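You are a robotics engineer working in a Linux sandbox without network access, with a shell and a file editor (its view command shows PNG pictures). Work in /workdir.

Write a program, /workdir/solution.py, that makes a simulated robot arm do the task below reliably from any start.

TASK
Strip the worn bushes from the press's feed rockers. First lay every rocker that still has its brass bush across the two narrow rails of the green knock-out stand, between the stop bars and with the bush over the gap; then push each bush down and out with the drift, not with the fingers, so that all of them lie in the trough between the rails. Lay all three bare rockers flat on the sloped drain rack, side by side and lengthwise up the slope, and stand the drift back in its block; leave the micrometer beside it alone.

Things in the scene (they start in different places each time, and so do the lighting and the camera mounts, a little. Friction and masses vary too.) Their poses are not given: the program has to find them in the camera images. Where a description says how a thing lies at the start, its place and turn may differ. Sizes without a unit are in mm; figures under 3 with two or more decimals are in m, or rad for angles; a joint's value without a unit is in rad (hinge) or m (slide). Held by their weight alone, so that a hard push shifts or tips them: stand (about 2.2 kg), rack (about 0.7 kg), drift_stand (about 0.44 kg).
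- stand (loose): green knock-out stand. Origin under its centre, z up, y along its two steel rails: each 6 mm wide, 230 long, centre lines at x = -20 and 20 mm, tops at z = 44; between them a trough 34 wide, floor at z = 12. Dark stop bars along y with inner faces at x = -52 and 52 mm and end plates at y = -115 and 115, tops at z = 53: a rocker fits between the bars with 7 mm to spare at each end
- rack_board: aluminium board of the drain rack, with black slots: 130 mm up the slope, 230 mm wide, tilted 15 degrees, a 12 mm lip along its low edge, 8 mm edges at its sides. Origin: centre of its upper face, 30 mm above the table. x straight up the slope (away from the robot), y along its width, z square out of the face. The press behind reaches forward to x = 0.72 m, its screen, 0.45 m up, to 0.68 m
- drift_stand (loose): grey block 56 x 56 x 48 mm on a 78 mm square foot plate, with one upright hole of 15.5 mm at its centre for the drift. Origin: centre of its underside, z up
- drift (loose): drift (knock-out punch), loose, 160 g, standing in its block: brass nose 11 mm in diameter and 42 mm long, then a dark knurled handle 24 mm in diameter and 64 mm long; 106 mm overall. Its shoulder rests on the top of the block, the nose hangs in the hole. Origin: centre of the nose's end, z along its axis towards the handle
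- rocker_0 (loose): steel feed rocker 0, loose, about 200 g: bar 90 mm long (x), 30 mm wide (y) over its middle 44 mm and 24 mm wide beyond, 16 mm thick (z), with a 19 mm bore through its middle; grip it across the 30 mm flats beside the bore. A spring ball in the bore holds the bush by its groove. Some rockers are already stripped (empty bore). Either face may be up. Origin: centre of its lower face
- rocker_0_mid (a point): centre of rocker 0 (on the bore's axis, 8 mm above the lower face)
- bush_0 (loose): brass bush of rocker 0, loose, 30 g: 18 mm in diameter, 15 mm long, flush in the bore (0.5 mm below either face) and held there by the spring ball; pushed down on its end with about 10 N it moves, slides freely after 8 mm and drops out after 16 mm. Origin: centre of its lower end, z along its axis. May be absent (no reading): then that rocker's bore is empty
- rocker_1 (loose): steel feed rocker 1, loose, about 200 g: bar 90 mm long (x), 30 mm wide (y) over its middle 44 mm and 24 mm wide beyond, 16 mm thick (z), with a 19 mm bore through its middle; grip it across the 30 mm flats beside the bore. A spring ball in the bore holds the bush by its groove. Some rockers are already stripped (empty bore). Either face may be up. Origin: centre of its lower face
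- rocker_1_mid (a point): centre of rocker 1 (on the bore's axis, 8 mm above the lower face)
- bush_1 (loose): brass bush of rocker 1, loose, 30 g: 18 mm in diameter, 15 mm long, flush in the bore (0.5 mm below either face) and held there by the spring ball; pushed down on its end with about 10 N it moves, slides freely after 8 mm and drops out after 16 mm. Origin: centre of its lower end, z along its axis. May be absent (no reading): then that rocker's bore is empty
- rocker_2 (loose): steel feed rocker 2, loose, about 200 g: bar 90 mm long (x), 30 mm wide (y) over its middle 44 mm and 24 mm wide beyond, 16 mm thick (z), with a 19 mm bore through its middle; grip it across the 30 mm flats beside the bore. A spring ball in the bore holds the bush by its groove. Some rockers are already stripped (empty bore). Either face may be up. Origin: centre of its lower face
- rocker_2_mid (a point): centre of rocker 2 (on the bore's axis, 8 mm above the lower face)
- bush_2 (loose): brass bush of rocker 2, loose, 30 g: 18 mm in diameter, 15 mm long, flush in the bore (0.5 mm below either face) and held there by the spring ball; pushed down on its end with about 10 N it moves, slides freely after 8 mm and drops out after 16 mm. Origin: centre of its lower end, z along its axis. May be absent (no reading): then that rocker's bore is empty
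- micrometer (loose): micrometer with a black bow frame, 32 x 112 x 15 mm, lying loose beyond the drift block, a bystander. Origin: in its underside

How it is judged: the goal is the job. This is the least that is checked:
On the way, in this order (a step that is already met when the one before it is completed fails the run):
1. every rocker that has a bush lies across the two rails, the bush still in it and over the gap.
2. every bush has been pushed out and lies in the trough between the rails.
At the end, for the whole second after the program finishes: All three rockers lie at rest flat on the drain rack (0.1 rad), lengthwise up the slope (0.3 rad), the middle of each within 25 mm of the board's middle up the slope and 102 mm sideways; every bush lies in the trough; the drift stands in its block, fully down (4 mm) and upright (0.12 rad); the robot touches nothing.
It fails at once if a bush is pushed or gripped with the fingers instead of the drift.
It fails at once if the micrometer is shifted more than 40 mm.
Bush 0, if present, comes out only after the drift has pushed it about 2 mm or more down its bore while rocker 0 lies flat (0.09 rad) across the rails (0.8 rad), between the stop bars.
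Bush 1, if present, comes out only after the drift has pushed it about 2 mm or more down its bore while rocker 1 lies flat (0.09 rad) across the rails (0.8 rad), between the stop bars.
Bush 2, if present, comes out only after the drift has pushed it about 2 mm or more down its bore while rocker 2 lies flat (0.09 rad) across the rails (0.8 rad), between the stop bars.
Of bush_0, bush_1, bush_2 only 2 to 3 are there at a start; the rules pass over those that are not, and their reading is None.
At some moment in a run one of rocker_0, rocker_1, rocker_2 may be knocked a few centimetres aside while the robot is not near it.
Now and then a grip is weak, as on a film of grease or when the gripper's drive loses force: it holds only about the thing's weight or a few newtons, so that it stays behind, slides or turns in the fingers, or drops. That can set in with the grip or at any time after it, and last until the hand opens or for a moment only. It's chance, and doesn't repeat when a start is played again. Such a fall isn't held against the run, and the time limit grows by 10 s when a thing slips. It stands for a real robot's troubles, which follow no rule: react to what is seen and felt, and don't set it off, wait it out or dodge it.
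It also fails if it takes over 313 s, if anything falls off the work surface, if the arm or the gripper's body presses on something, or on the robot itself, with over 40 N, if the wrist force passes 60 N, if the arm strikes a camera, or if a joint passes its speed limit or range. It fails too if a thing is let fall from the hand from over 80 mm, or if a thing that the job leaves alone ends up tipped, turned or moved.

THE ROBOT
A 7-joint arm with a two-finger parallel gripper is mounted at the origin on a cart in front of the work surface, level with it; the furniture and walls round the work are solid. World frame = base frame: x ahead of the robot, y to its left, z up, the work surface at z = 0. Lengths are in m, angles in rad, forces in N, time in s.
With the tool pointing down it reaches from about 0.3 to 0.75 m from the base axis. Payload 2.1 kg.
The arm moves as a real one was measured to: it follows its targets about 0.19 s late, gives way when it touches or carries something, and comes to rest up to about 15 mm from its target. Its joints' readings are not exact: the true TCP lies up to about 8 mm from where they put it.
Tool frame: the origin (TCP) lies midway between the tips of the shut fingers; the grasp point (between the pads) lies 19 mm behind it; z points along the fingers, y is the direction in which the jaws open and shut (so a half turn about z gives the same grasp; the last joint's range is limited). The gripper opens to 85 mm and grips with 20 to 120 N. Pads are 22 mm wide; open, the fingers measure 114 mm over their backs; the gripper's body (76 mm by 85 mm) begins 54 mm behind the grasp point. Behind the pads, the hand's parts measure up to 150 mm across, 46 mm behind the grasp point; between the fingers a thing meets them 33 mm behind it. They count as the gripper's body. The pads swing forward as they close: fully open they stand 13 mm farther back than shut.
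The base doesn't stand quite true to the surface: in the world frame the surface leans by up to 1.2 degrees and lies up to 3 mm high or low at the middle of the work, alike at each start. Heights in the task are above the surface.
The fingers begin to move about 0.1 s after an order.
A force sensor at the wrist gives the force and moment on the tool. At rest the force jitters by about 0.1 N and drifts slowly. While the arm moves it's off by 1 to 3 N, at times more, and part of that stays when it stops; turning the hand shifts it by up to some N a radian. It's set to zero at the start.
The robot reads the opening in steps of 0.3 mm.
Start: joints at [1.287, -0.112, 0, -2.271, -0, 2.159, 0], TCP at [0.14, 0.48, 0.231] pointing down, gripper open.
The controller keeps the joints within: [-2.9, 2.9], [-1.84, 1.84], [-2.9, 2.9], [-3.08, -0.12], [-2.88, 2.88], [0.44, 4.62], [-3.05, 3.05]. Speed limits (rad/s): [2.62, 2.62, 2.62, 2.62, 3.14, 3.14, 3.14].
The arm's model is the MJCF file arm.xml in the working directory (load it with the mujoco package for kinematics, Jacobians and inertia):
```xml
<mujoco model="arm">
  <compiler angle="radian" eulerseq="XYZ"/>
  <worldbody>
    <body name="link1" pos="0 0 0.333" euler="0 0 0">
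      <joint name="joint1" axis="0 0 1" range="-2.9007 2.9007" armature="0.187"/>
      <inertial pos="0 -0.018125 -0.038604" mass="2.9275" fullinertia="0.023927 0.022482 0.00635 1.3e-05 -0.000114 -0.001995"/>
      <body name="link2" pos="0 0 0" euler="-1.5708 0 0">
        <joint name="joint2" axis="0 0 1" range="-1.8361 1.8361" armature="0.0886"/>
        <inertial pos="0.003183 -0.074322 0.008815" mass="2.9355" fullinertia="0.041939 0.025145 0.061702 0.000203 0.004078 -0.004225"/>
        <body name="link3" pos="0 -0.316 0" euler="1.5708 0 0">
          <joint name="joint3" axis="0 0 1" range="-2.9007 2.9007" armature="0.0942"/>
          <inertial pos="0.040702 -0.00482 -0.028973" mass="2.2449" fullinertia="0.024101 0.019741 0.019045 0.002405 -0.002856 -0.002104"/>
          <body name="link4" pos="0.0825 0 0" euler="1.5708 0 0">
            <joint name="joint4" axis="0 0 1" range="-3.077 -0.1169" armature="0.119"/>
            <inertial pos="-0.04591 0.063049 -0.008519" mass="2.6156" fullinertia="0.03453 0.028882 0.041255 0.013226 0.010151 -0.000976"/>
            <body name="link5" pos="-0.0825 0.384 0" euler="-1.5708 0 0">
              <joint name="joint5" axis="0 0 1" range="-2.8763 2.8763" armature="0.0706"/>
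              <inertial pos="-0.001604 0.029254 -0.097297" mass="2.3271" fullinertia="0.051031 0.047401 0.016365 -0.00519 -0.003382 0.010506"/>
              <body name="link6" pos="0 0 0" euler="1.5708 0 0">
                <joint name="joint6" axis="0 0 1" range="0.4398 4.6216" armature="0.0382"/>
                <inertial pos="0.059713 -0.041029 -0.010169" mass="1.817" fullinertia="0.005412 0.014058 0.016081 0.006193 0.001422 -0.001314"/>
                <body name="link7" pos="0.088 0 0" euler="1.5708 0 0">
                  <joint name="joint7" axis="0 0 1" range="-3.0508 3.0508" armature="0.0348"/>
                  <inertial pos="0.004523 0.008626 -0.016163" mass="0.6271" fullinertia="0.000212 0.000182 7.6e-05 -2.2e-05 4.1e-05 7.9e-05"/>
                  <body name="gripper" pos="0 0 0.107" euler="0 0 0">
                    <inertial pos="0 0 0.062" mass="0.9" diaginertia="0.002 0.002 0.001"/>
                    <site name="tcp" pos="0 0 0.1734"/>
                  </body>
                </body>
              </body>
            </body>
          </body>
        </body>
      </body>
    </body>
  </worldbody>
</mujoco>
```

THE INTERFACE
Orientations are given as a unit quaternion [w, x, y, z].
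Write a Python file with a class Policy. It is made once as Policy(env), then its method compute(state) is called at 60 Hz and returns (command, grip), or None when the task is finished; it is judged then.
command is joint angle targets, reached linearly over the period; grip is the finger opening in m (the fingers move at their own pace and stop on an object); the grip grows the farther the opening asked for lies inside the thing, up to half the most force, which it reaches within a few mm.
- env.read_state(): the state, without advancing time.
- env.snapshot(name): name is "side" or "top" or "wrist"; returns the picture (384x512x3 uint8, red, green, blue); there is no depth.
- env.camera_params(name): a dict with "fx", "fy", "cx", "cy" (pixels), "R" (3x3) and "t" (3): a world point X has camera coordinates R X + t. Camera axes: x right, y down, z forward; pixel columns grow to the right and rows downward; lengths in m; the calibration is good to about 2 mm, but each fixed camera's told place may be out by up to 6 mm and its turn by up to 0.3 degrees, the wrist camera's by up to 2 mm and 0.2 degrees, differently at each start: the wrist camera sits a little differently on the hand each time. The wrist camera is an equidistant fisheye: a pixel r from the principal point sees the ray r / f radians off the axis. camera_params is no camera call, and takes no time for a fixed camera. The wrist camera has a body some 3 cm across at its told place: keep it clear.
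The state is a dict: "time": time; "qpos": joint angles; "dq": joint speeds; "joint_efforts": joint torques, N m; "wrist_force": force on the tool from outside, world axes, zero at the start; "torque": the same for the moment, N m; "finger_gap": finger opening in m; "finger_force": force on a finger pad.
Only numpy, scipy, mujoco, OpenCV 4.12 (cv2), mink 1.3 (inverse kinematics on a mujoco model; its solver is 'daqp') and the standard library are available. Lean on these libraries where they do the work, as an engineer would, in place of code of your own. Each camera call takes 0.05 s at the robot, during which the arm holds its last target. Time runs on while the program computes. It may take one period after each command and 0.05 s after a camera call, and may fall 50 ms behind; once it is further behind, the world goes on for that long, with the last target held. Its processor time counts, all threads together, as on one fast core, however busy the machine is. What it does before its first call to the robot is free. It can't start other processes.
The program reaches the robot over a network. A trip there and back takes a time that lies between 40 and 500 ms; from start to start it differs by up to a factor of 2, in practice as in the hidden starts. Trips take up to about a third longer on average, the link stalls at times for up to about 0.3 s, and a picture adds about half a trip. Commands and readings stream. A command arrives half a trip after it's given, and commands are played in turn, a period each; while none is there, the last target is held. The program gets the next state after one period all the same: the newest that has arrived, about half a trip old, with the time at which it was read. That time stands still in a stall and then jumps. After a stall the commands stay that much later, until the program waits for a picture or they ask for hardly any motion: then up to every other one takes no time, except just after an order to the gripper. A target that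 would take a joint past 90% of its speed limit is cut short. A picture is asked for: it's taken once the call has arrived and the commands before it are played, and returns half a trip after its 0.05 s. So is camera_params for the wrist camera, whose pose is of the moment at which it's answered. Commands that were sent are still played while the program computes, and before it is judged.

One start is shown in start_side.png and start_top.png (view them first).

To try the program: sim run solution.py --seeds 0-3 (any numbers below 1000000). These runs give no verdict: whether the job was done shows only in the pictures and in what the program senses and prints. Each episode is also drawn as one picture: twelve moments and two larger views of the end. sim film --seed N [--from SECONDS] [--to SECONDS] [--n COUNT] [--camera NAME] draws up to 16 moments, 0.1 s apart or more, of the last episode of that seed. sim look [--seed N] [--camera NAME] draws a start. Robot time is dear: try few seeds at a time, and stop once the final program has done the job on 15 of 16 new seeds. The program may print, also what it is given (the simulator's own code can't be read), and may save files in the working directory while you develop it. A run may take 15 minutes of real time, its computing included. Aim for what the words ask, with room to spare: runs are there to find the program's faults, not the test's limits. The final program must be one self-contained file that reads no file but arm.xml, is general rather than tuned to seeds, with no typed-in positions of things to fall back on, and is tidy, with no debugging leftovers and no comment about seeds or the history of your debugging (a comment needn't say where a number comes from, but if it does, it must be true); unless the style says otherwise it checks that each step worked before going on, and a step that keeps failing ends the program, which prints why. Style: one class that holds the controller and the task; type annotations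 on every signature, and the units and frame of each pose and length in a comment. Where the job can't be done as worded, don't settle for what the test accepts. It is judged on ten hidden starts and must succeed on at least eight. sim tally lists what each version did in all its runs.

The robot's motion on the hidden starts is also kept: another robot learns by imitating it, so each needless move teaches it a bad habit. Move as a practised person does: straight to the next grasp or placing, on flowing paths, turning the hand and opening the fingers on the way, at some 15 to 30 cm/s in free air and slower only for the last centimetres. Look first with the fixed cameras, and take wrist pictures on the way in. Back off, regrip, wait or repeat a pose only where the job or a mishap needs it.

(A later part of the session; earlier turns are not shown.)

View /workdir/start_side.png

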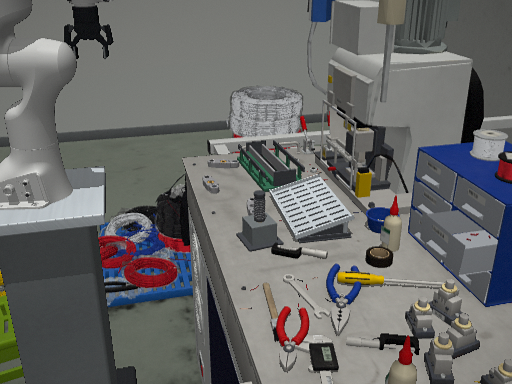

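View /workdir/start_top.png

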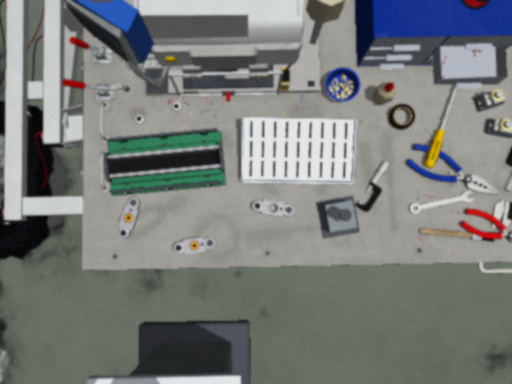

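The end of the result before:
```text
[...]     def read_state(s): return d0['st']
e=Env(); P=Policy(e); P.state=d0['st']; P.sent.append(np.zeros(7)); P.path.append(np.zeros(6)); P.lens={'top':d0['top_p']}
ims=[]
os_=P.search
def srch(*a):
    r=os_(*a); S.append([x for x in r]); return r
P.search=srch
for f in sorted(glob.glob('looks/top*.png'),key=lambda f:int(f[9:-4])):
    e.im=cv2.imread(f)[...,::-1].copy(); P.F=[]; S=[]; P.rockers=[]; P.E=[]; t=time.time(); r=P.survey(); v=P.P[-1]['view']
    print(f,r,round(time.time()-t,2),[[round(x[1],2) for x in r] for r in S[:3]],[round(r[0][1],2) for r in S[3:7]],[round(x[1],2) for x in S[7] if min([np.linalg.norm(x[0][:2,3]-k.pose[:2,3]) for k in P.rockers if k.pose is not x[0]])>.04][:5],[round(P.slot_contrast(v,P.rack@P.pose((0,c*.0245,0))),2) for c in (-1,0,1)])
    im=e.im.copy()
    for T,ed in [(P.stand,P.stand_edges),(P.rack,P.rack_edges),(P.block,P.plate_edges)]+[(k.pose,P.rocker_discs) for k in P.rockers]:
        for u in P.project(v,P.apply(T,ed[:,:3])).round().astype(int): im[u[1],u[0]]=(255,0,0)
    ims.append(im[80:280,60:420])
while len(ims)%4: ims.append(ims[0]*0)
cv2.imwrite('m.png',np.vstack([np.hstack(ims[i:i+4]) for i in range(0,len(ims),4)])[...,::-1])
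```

```bash
cd /workdir; sed -n 725,775p solution.py
```

```bash
cd /workdir; sed -n 1000,1280p solution.py
```

```bash
cd /workdir; export OMP_NUM_THREADS=1; python dev/mk.py; python dev/replay.py 2178 1419 1199 1068
```

```text
                  if other is not thing and other is not self.held and not other.lost]
        for reach, turns, count in stages:
            for rough, _ in self.search(view, thing.shape, plane, reach, [turn @ attitude for turn in turns], count):
                pose, match = self.fit_thing([view], thing, rough, (0.01, 0.01, 0.01, 0.01, 0.02, 0.05))
                if match > (0.5 if flat else 0.3) and all(np.linalg.norm(pose[:3, 3] - other) > 0.015 for other in others):
                    thing.pose, thing.seen, thing.lost = pose, True, False
                    if flat and self.brass_in_bore(view, pose) > 0.7:
                        thing.bush = True
                    return
        thing.lost = True

    def spot_near(self, view: View, position: Array, radius: float) -> None:
        """Update all the rockers that lie within a radius of a world position."""
        for rocker in self.rockers:
            if rocker is not self.held and np.linalg.norm(rocker.pose[:2, 3] - position[:2]) < radius:
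                self.spot(view, rocker)

    def check_grip(self, view: View) -> bool:
        """Update the held thing's pose in the hand from a wrist picture, and mask the thing out."""
        thing = self.held
        if thing is self.drift and self.tilt(self.grasp.in_hand) < 0.2:
            spread = (0.001, 0.002, 0.004, 0.005, 0.02, 1e-4)
        else:
            spread = (0.005, 0.003, 0.005, 0.02, 0.05, 0.02)
        pose, match = self.fit([view], thing.shape, view.hand @ self.grasp.in_hand, spread, (7, 5, 3, 2))
        if match < 0.45:  # it has slid down between the pads or turned about them
            pads = self.pose((0, 0, 0.02 if thing is self.drift else 0.006))
            slips = [self.pose((0, 0, -slide)) @ pads @ self.pose(pitch=turn) @ np.linalg.inv(pads) @ self.grasp.in_hand
                     for slide in np.arange(0, 0.045 if thing is self.drift else 0.013, 0.006)
                     for turn in np.arange(-1.2, 1.21, 0.1)]
            rough, _ = self.search(view, thing.shape, view.hand, (0.012, 0.003), slips)[0]
            pose, match = self.fit_thing([view], thing, rough, (0.005, 0.003, 0.005, 0.02, 0.05, 0.02))
        if match > 0.35:
            self.in_hand = np.linalg.inv(view.hand) @ pose
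        self.cover(view, view.hand @ self.in_hand, thing.hull)
        return match > 0.35

    def find(self, thing: Thing) -> Steps:
        """Find a fallen thing, however it lies: first from above, then in two wrist pictures."""
        yield from self.travel(self.home)
        view = self.look("top")
        view.to_camera = view.to_camera @ self.pose(self.stand_at_first - self.stand.pose[:3, 3])
        change = cv2.GaussianBlur(np.log((view.cues[..., GREY] + 25) / (self.first_view.cues[..., GREY] + 25)), (0, 0), 1)
        view.clear = cv2.dilate((abs(change - np.median(change)) > 0.07).astype(np.uint8), None, iterations=3)
        for other in (*self.rockers, self.drift):
            if not other.lost:
                self.cover(view, other.pose, 0.8 * other.hull)

        if thing is self.drift:  # (pitch, roll) of the ways it may lie, the likelier ones first
            axis, turns = 2, self.yaws(0, 2 * np.pi, 0.08)
            coarse = [(pitch, 0) for pitch in (np.pi / 2, 1.1, 0.7, 0.3)]
```

```text
        return bool(not self.drift.lost and np.linalg.norm(local[:3, 3]) < 0.009 and self.tilt(local) < 0.2)

    def in_place(self, rocker: Thing) -> bool:
        """Whether a rocker lies as it should for now: on the rails if it has a bush, else on the rack."""
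        if rocker.lost or not rocker.seen or rocker is self.held:
            return False
        local = self.lying(rocker.pose, self.seat(self.stand if rocker.bush else self.rack, 0))
        x, y, z, yaw = self.coordinates(local)[:4]
        along = abs(x) < 0.0065 and abs(yaw) < 0.5 if rocker.bush else -0.016 < x < 0.03 and abs(yaw) < 0.2
        return bool(along and abs(y) < 0.098 and abs(z) < 0.005 and self.tilt(local) < 0.07)

    def note_drop(self) -> None:
        """Note where the thing that has slipped out of the hand is likely to be."""
        thing, self.held, self.load, self.touching = self.held, None, 0.0, False
        thing.seen, falling = False, self.hand() @ self.in_hand
        if np.linalg.norm(falling[:2, 3] - thing.pose[:2, 3]) < 0.03:
            return
        if thing is self.drift:
            thing.pose = self.standing()
            thing.lost = np.linalg.norm(falling[:2, 3] - thing.pose[:2, 3]) > 0.02
            if thing.lost:  # keep clear of it as if it stood on the stand
                thing.pose = self.pose((*falling[:2, 3], RAIL_TOP - NOSE_END))
            return
        fixture = self.support(falling)
        frame = self.raised(self.stand.pose, ROCKER_HALF) if fixture is None else self.seat(fixture, 0)
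        x, y, _, yaw = self.coordinates(self.lying(falling, frame))[:4]
        thing.pose = frame @ self.pose((x, y, 0), yaw)

    # ---------------------------------------------------------------- steps; each returns its trouble, if any

    def pick(self, thing: Thing) -> Steps:
        """Look at a rocker or the drift from close by and, unless it is fine where it is, grip it."""
        if thing.lost:
            yield from self.find(thing)
            if thing.lost:
                return "it is nowhere to be found"
            if thing is self.drift and self.in_block():
                thing.pose = self.standing()
        grasp = self.plan_grasp(thing) or Grasp(hand=self.pose(thing.pose[:3, 3]), opening=0.046)
        top = self.apply(thing.pose, thing.hull)[:, 2].max()
        height = max(self.stand.pose[2, 3] + CLEAR_HEIGHT, top + 0.025) - grasp.hand[2, 3]
        hover = self.raised(grasp.hand, height / grasp.hand[2, 2])
        self.opening = grasp.opening
        yield from self.travel(hover)

        view = self.look("wrist")
        if thing is self.drift and self.in_block():
            self.locate(view, self.block)
            thing.pose, thing.seen = self.standing(), True
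            thing.lost = self.search(view, self.head_shape, self.block.pose, 0.004, [np.eye(4)])[0][1] < 0.25
        else:
            thing.seen = False
            self.spot(view, thing)
            thing.lost |= not thing.seen
            for other in self.rockers:
                if other is not thing and np.linalg.norm(other.pose[:2, 3] - thing.pose[:2, 3]) < 0.12:
                    self.spot(view, other)
        if thing.lost:
            return "it is not where it was"
        if self.next_step()[1] is not thing and (self.in_block() if thing is self.drift else self.in_place(thing)):
            return None

        grasp = self.plan_grasp(thing)
        if grasp is None:
            if thing is not self.drift and abs(thing.pose[2, 2]) > 0.93:
                yield from self.slide(thing)
            return "there was no room for the fingers"
        offset = np.linalg.inv(grasp.hand) @ hover
        if np.linalg.norm(offset[:2, 3]) > 0.028 or np.trace(offset[:3, :3]) < 1 + 2 * np.cos(0.3):
            return "it has moved"
        self.opening = grasp.opening
        if not (yield from self.lower(grasp.hand, 0.022)):
            return "the fingers met something"
        if not (yield from self.grip(thing, grasp)):
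            yield from self.release(grasp.opening)
            return "the fingers got no firm hold"
        return None

    def slide(self, rocker: Thing) -> Steps:
        """Press the fingertips on a rocker's two ends, clear of its bore, and slide it to a free place."""
        track = self.plan_slide(rocker)
        hands = min(([pose @ self.pose((0, 0, ROCKER_HALF - 0.004), yaw) for pose in track]
                     for yaw in (-np.pi / 2, np.pi / 2)),
                    key=lambda hands: max(abs(self.coordinates(hand)[3]) for hand in hands))
        self.opening = 0.056
        yield from self.travel(self.raised(hands[0], 0.045))
        self.touching = True
        height = yield from self.touch_down(hands[0], 0.015)
        self.load = -9.0
        yield from self.rest(15)
        for hand in hands[1:]:
            yield from self.move(self.raised(hand, height), 0.05)
        yield from self.rest()
        self.load = 0.0
        yield from self.rest(12)
        self.touching = False
        rocker.pose, rocker.seen = track[-1], False

    def lay(self, rocker: Thing) -> Steps:
        """Lay the held rocker on the stand if it has its bush, else on the rack."""
        if self.weak and np.linalg.norm(self.hand()[:2, 3] - self.grasp.hand[:2, 3]) < 0.025:
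            yield from self.move(self.raised(self.grasp.hand, 0.03), NEAR)
            yield from self.rest()
            yield from self.touch_down(self.grasp.hand, 0.02)
            yield from self.release(self.grasp.opening)
            return "put it back for a better grip"
        fixture = self.stand if rocker.bush else self.rack
        placing = self.plan_placing(self.seats(fixture, rocker.pose[:3, 3]))
        if placing is not None:
            rise = (0.04 if rocker.bush else 0.055) * placing.target[:3, 2]
            if not (yield from self.travel(self.shifted(placing.hand, rise), self.weakens)):
                return "the grip is weak"
            view = self.look("wrist")
            known = self.check_grip(view)
            if not self.locate(view, fixture):
                return f"the {fixture.name} is not to be seen"
            self.spot_near(view, fixture.pose[:3, 3], 0.12)
            placing = self.plan_placing(self.seats(fixture, placing.target[:3, 3])) if known else None
        aside = placing is None
        if aside:
            placing = self.plan_placing(self.spare_poses())
            if placing is None:
                return "there is nowhere to put it"
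        offset = np.linalg.inv(placing.hand) @ self.waypoint()
        if aside or np.linalg.norm(offset[:2, 3]) > 0.028 or self.tilt(offset) > 0.2:
            yield from self.travel(self.shifted(placing.hand, (0, 0, 0.045)))
        height = yield from self.touch_down(placing.hand, 0.04 if aside else 0.014)
        yield from self.release(placing.opening)
        if aside or abs(height) > 0.006:
            rocker.seen = False
            return "laid it aside for now" if aside else "it did not land as expected"
        rocker.pose = placing.target
        return None

    def aim(self, frame: Array, position: Vector, yaw: float = 0.0) -> Array:
        """Hand pose that holds the drift along a frame's z, the nose's end at a position in that frame."""
        return frame @ self.pose(np.add(position, (0, 0, -NOSE_END)), yaw) @ np.linalg.inv(self.in_hand)

    def punch(self, rocker: Thing) -> Steps:
        """Push a seated rocker's bush out with the held drift."""
        def above_bore(height: float, aside: float = 0.0) -> Array:
            centre = self.apply(np.linalg.inv(self.stand.pose), rocker.pose[:3, 3])
            return self.aim(self.stand.pose, centre + (0, aside, ROCKER_HALF + height))

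        # Look from a little to one side, where the nose does not hide the rocker.
        side = np.sign((self.path[-1][:3] - rocker.pose[:3, 3]) @ self.stand.pose[:3, 1])
        if not (yield from self.travel(above_bore(0.028, side * 0.022), self.weakens)):
            return "the grip is weak"
        view = self.look("wrist")
        self.check_grip(view)
        self.locate(view, self.stand)
        self.spot_near(view, self.stand.pose[:3, 3], 0.12)
        if not all(self.in_place(other) for other in self.rockers if other.bush):
            return "a rocker has left its seat"
        if not self.fit_to_punch():
            return "the drift has shifted in the fingers"

        # A bush that resists bends the soft arm, so the stroke may have to be ordered deeper.
        jammed, bore = self.resistance(self.stand.pose, 25), above_bore(0)
        yield from self.move(above_bore(0.014), NEAR)
        yield from self.move(bore, SLOW, jammed)
        self.touching = True
        yield from self.move(above_bore(-0.018), 0.045, jammed)
        yield from self.rest(int((0.45 + self.trip) / DT), lambda: self.height_above(bore) < -0.012)
        yield from self.move(above_bore(-0.05), TOUCH, lambda: jammed() or self.height_above(bore) < -0.012)
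        through = self.height_above(bore) < -0.012
        yield from self.move(above_bore(0.008), NEAR)
        self.touching = False
        if not through:
            return "the bush did not give way"
        rocker.bush = False
        return None

    def fit_to_punch(self) -> bool:
        """Whether the drift sits firmly and straight in the hand."""
        return not self.weak and self.tilt(self.in_hand) < 0.2 and self.in_hand[2, 3] > -0.005

    def return_drift(self) -> Steps:
        """Stand the held drift in its block, tilting the hand if the drift sits askew in it."""
        def above_hole(height: float) -> Array:
            return self.aim(self.standing(), (*feel, SHOULDER + height), yaw)

        feel = np.array([(0, 0), (0, 0), (2.5, 0), (-2.5, 0), (0, 2.5), (0, -2.5)][self.misses % 6]) * MM
        self.arrange_solids(self.drift)
        turn = self.path[-1][3] if self.tilt(self.in_hand) > 0.2 else 0.0
        for yaw in sorted(np.arange(-8, 8) * np.pi / 8, key=lambda yaw: abs(yaw - turn)):
            if (all(self.clearance(self.hand_solids(above_hole(height), 0.046)) > 0.003 for height in (-0.042, 0.03))
                    and self.reachable(above_hole(0.033))):
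                break
        else:
            return "the hand cannot hold it upright over the block"
        yield from self.travel(self.shifted(above_hole(0.033), (0.012, 0, 0)))
        view = self.look("wrist")
        self.check_grip(view)
        self.locate(view, self.block)

        yield from self.move(above_hole(0.016), NEAR)
        height = yield from self.touch_down(above_hole(NOSE_END - SHOULDER), 0.055)
        if height > 0.027:
            self.misses += 1
            return "it missed the hole"
        self.misses = 0
        yield from self.release(0.046)
        self.drift.pose, self.drift.seen = self.standing(), abs(height) < 0.006
        return None

    def inspect(self) -> Steps:
        """Draw the hand back from the rack and check the rockers on it."""
        y = np.clip(self.apply(np.linalg.inv(self.rack.pose), self.path[-1][:3])[1], -SPACING, SPACING)
        yield from self.travel(self.raised(self.seat(self.rack, y), 0.08))
        view = self.look("wrist")
        self.locate(view, self.rack)
        for rocker in self.rockers:
            rocker.seen = False
            self.spot(view, rocker)
        return None if all(map(self.in_place, self.rockers)) else "a rocker is out of place"

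    # ---------------------------------------------------------------- the job

    def next_step(self) -> tuple[str, Thing | None]:
        """The first thing that is still to be done, and to what."""
        def nearest(rockers: list[Thing]) -> Thing:
            return min(rockers, key=lambda rocker: np.linalg.norm(rocker.pose[:3, 3] - self.path[-1][:3]))

        astray = [rocker for rocker in self.rockers if not self.in_place(rocker)]
        bushed = [rocker for rocker in self.rockers if rocker.bush]
        unseated = [rocker for rocker in astray if rocker.bush]
        if self.held is self.drift:
            if bushed and not unseated and self.fit_to_punch():
                return "punch", nearest(bushed)
            return "return", self.drift
        if self.held is not None:
            return "lay", self.held
        if not (self.drift.seen and self.in_block()) or (bushed and not unseated):
            return "pick", self.drift
        if not astray:
            return "inspect", None
        # A rocker that is out of place where the others are to go is put right first.
        due, fixture = (unseated, self.stand) if bushed else (astray, self.rack)
        in_the_way = [rocker for rocker in due if rocker.lost or self.support(rocker.pose) is fixture]
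        return "pick", nearest(in_the_way or due)

    def watch(self, step: Steps) -> Steps:
        """Carry out a step, but break it off if the fingers shut on the place of the held thing."""
        while self.held is None or self.state["finger_gap"] > self.grasp.width - 0.006:
            try:
                next(step)
            except StopIteration as end:
                return end.value
            yield
        self.note_drop()
        return "it slipped out"

    def job(self) -> Steps:
        """Always do the first thing that is still to be done; returns how the job ended."""
        self.home = self.hand()
        self.arm.update(self.state["qpos"])
        self.planned.extend([self.arm.q] * self.planned.maxlen)
        self.path.extend([self.coordinates(self.home)] * BLEND)
        asked = self.state["time"]
        self.lens = {camera: self.env.camera_params(camera) for camera in ("top", "wrist")}
        self.mount[:3, :3], self.mount[:3, 3] = self.lens["wrist"]["R"], self.lens["wrist"]["t"]
        self.mount = self.mount @ self.home
        self.trip = float(np.clip(self.env.read_state()["time"] - asked, 0.07, 0.6))
        if missing := self.survey():
            return f"Stopped: cannot find {missing}."

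        steps = {"pick": self.pick, "lay": self.lay, "punch": self.punch,
                 "return": lambda _: self.return_drift(), "inspect": lambda _: self.inspect()}
        attempts: Counter[str] = Counter()
        while True:
            verb, thing = self.next_step()
            name = verb if thing is None else f"{verb} {thing.name}"
            trouble = yield from self.watch(steps[verb](thing))
            attempts[name] += 1
            if trouble:
                print(f"{self.state['time']:.1f} s, {name}: {trouble}")
            elif verb == "inspect":
                return "Done: the bushes are out, the rockers are on the rack and the drift is in its block."
            if attempts[name] > TRIES:
                return f"Stopped: '{name}' keeps failing ({trouble or 'it does not last'})."
```

```text
2178 6 drift [-0.9  0.  14.1] [-0.   0.1  0. ] [-0.8 -0.4 14.5] [-0.  -0.5  0. ] 0.54 {-74: ((0.1), (0.91)), -32: ((-3.9), (0.92)), 20: ((-0.3), (0.25)), 32: ((-0.1), (0.0))}
2178 7 drift [-0.9  0.  14.1] [-0.   0.1  0. ] [-0.8 -0.2 14.6] [-0.  -0.4  0. ] 0.53 {-74: ((0.2), (0.91)), -32: ((-3.9), (0.92)), 20: ((0.5), (0.25)), 32: ((-0.7), (0.0))}
2178 8 drift [-0.9  0.  14.1] [-0.   0.1  0. ] [-0.7 -0.6 14.6] [-0.  -0.9  0. ] 0.45 {-74: ((0.3), (0.92)), -32: ((-3.3), (0.92)), 20: ((-0.4), (0.26)), 32: ((-1.0), (0.0))}
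2178 9 drift [-0.9  0.  14.1] [-0.   0.1  0. ] [ 8.8 -1.2  2.5] [-0.   3.1 -0.2] 0.63 {-74: ((0.2), (0.92)), -32: ((0.2), (0.92)), 20: ((1.3), (0.19)), 32: ((-0.3), (0.08))}
2178 10 drift [-0.9  0.  14.1] [-0.   0.1  0. ] [-0.7 -0.4 14.7] [-0.  -0.9  0. ] 0.45 {-74: ((0.3), (0.92)), -32: ((-3.2), (0.92)), 20: ((0.5), (0.25)), 32: ((-0.6), (0.03))}
[ 0.81  0.79 -0.05  0.01  0.04] [0.03 0.03 0.1  0.03 0.16] [ 0.75  0.73 -0.3  -0.03 -0.19]
[0.   0.   0.   0.   0.   0.   0.   0.   0.   0.   0.21 0.25 0.25 1.   1.   1.   1.   1.   1.   1.   1.  ]
[(None, 0.87), ('the drift', 0.16), ('the drift', 0.16), ('the drift', 0.16)]
1419 10 drift [-1.2 -0.9 13.1] [-0.1  0.1  0. ] [-1.3 -1.5 11.4] [-0.1 -0.6 -0. ] 0.47 {-74: ((0.2), (0.89)), -32: ((-3.6), (0.9)), 20: ((-0.3), (0.3)), 32: ((-2.6), (0.08))}
1419 11 drift [-1.2 -0.9 13.1] [-0.1  0.1  0. ] [-1.3 -1.5 11.5] [-0.1 -0.5 -0. ] 0.5 {-74: ((0.2), (0.89)), -32: ((-3.5), (0.9)), 20: ((-0.2), (0.3)), 32: ((-0.5), (0.16))}
1419 12 drift [-1.2 -0.9 13.1] [-0.1  0.1  0. ] [-1.3 -1.5 11.4] [-0.1 -0.5 -0. ] 0.51 {-74: ((0.3), (0.89)), -32: ((-3.6), (0.9)), 20: ((-0.3), (0.3)), 32: ((-0.0), (0.15))}
1419 13 drift [-1.2 -0.9 13.1] [-0.1  0.1  0. ] [-1.2 -1.3 11.7] [-0.1 -0.7 -0. ] 0.49 {-74: ((0.3), (0.89)), -32: ((-3.2), (0.89)), 20: ((-0.2), (0.25)), 32: ((-0.1), (0.08))}
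[ 0.76  0.74 -0.03  0.02 -0.  ] [0.06 0.07 0.09 0.05 0.2 ] [ 0.63  0.61 -0.22 -0.1  -0.61]
[0.   0.   0.   0.   0.   0.   0.   0.   0.   0.   0.25 0.25 0.29 0.29 0.33 1.   1.   1.   1.   1.   1.   1.   1.   1.   1.   1.   1.   1.   1.   1.  ]
[(None, 0.82), (None, 0.77), (None, 0.77), ('the drift', 0.29)]
1199 8 drift [-1.1 -0.5 13.7] [-0.1  0.1  0. ] [-1.1 -1.1 12.2] [-0.1 -0.3  0. ] 0.55 {-74: ((0.1), (0.9)), -32: ((-3.4), (0.91)), 20: ((0.6), (0.25)), 32: ((-1.0), (0.0))}
1199 9 drift [-1.1 -0.5 13.7] [-0.1  0.1  0. ] [-1.2 -0.9 12.3] [-0.1 -0.4  0. ] 0.56 {-74: ((0.2), (0.9)), -32: ((-3.4), (0.91)), 20: ((0.6), (0.25)), 32: ((-0.9), (0.03))}
1199 10 drift [-1.1 -0.5 13.7] [-0.1  0.1  0. ] [-1.2 -1.  12.3] [-0.1 -0.4  0. ] 0.55 {-74: ((0.2), (0.9)), -32: ((-3.5), (0.91)), 20: ((0.6), (0.25)), 32: ((-1.4), (0.0))}
1199 11 drift [-1.1 -0.5 13.7] [-0.1  0.1  0. ] [-1.2 -1.1 12.2] [-0.1 -0.3  0. ] 0.57 {-74: ((0.1), (0.9)), -32: ((-3.6), (0.91)), 20: ((0.5), (0.25)), 32: ((-1.2), (0.0))}
[ 0.74  0.72 -0.05  0.03  0.02] [0.05 0.05 0.12 0.05 0.24] [ 0.61  0.6  -0.31 -0.06 -0.61]
[0.   0.   0.   0.   0.   0.   0.   0.   0.   0.17 0.25 0.25 0.25 0.25 1.   1.   1.   1.   1.   1.   1.   1.   1.   1.   1.   1.   1.   1.   1.  ]
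[(None, 0.61), ('the drift', 0.22)]
1068 8 drift [-0.3 -0.1 12.6] [-0.   0.1  0.1] [-0.2 -2.3 12.6] [-0.  -0.4  0. ] 0.45 {-74: ((0.3), (0.89)), -32: ((-3.5), (0.9)), 20: ((0.4), (0.31)), 32: ((-2.4), (0.0))}
1068 9 drift [-0.3 -0.1 12.6] [-0.   0.1  0.1] [-0.2 -2.3 12.6] [-0.  -0.4  0. ] 0.45 {-74: ((0.3), (0.89)), -32: ((-3.5), (0.9)), 20: ((0.4), (0.31)), 32: ((0.0), (0.0))}
1068 10 drift [-0.3 -0.1 12.6] [-0.   0.1  0.1] [-0.2 -2.3 12.6] [-0.  -0.4  0. ] 0.46 {-74: ((0.2), (0.89)), -32: ((-3.6), (0.9)), 20: ((0.4), (0.31)), 32: ((-1.9), (0.0))}
1068 11 drift [-0.3 -0.1 12.6] [-0.   0.1  0.1] [-0.2 -2.3 12.6] [-0.  -0.4  0. ] 0.54 {-74: ((0.2), (0.89)), -32: ((-3.6), (0.9)), 20: ((0.4), (0.31)), 32: ((-1.7), (0.0))}
[ 0.75  0.73 -0.04  0.04  0.05] [0.06 0.06 0.11 0.05 0.19] [ 0.63  0.6  -0.31 -0.04 -0.45]
[0.   0.   0.   0.   0.   0.   0.   0.   0.   0.   0.   0.08 0.25 0.25 0.25 0.29 0.29 1.   1.   1.   1.   1.   1.   1.   1.   1.   1.   1.   1.   1.   1.   1.  ]
[(None, 0.45), ('the drift', 0.24)]
```

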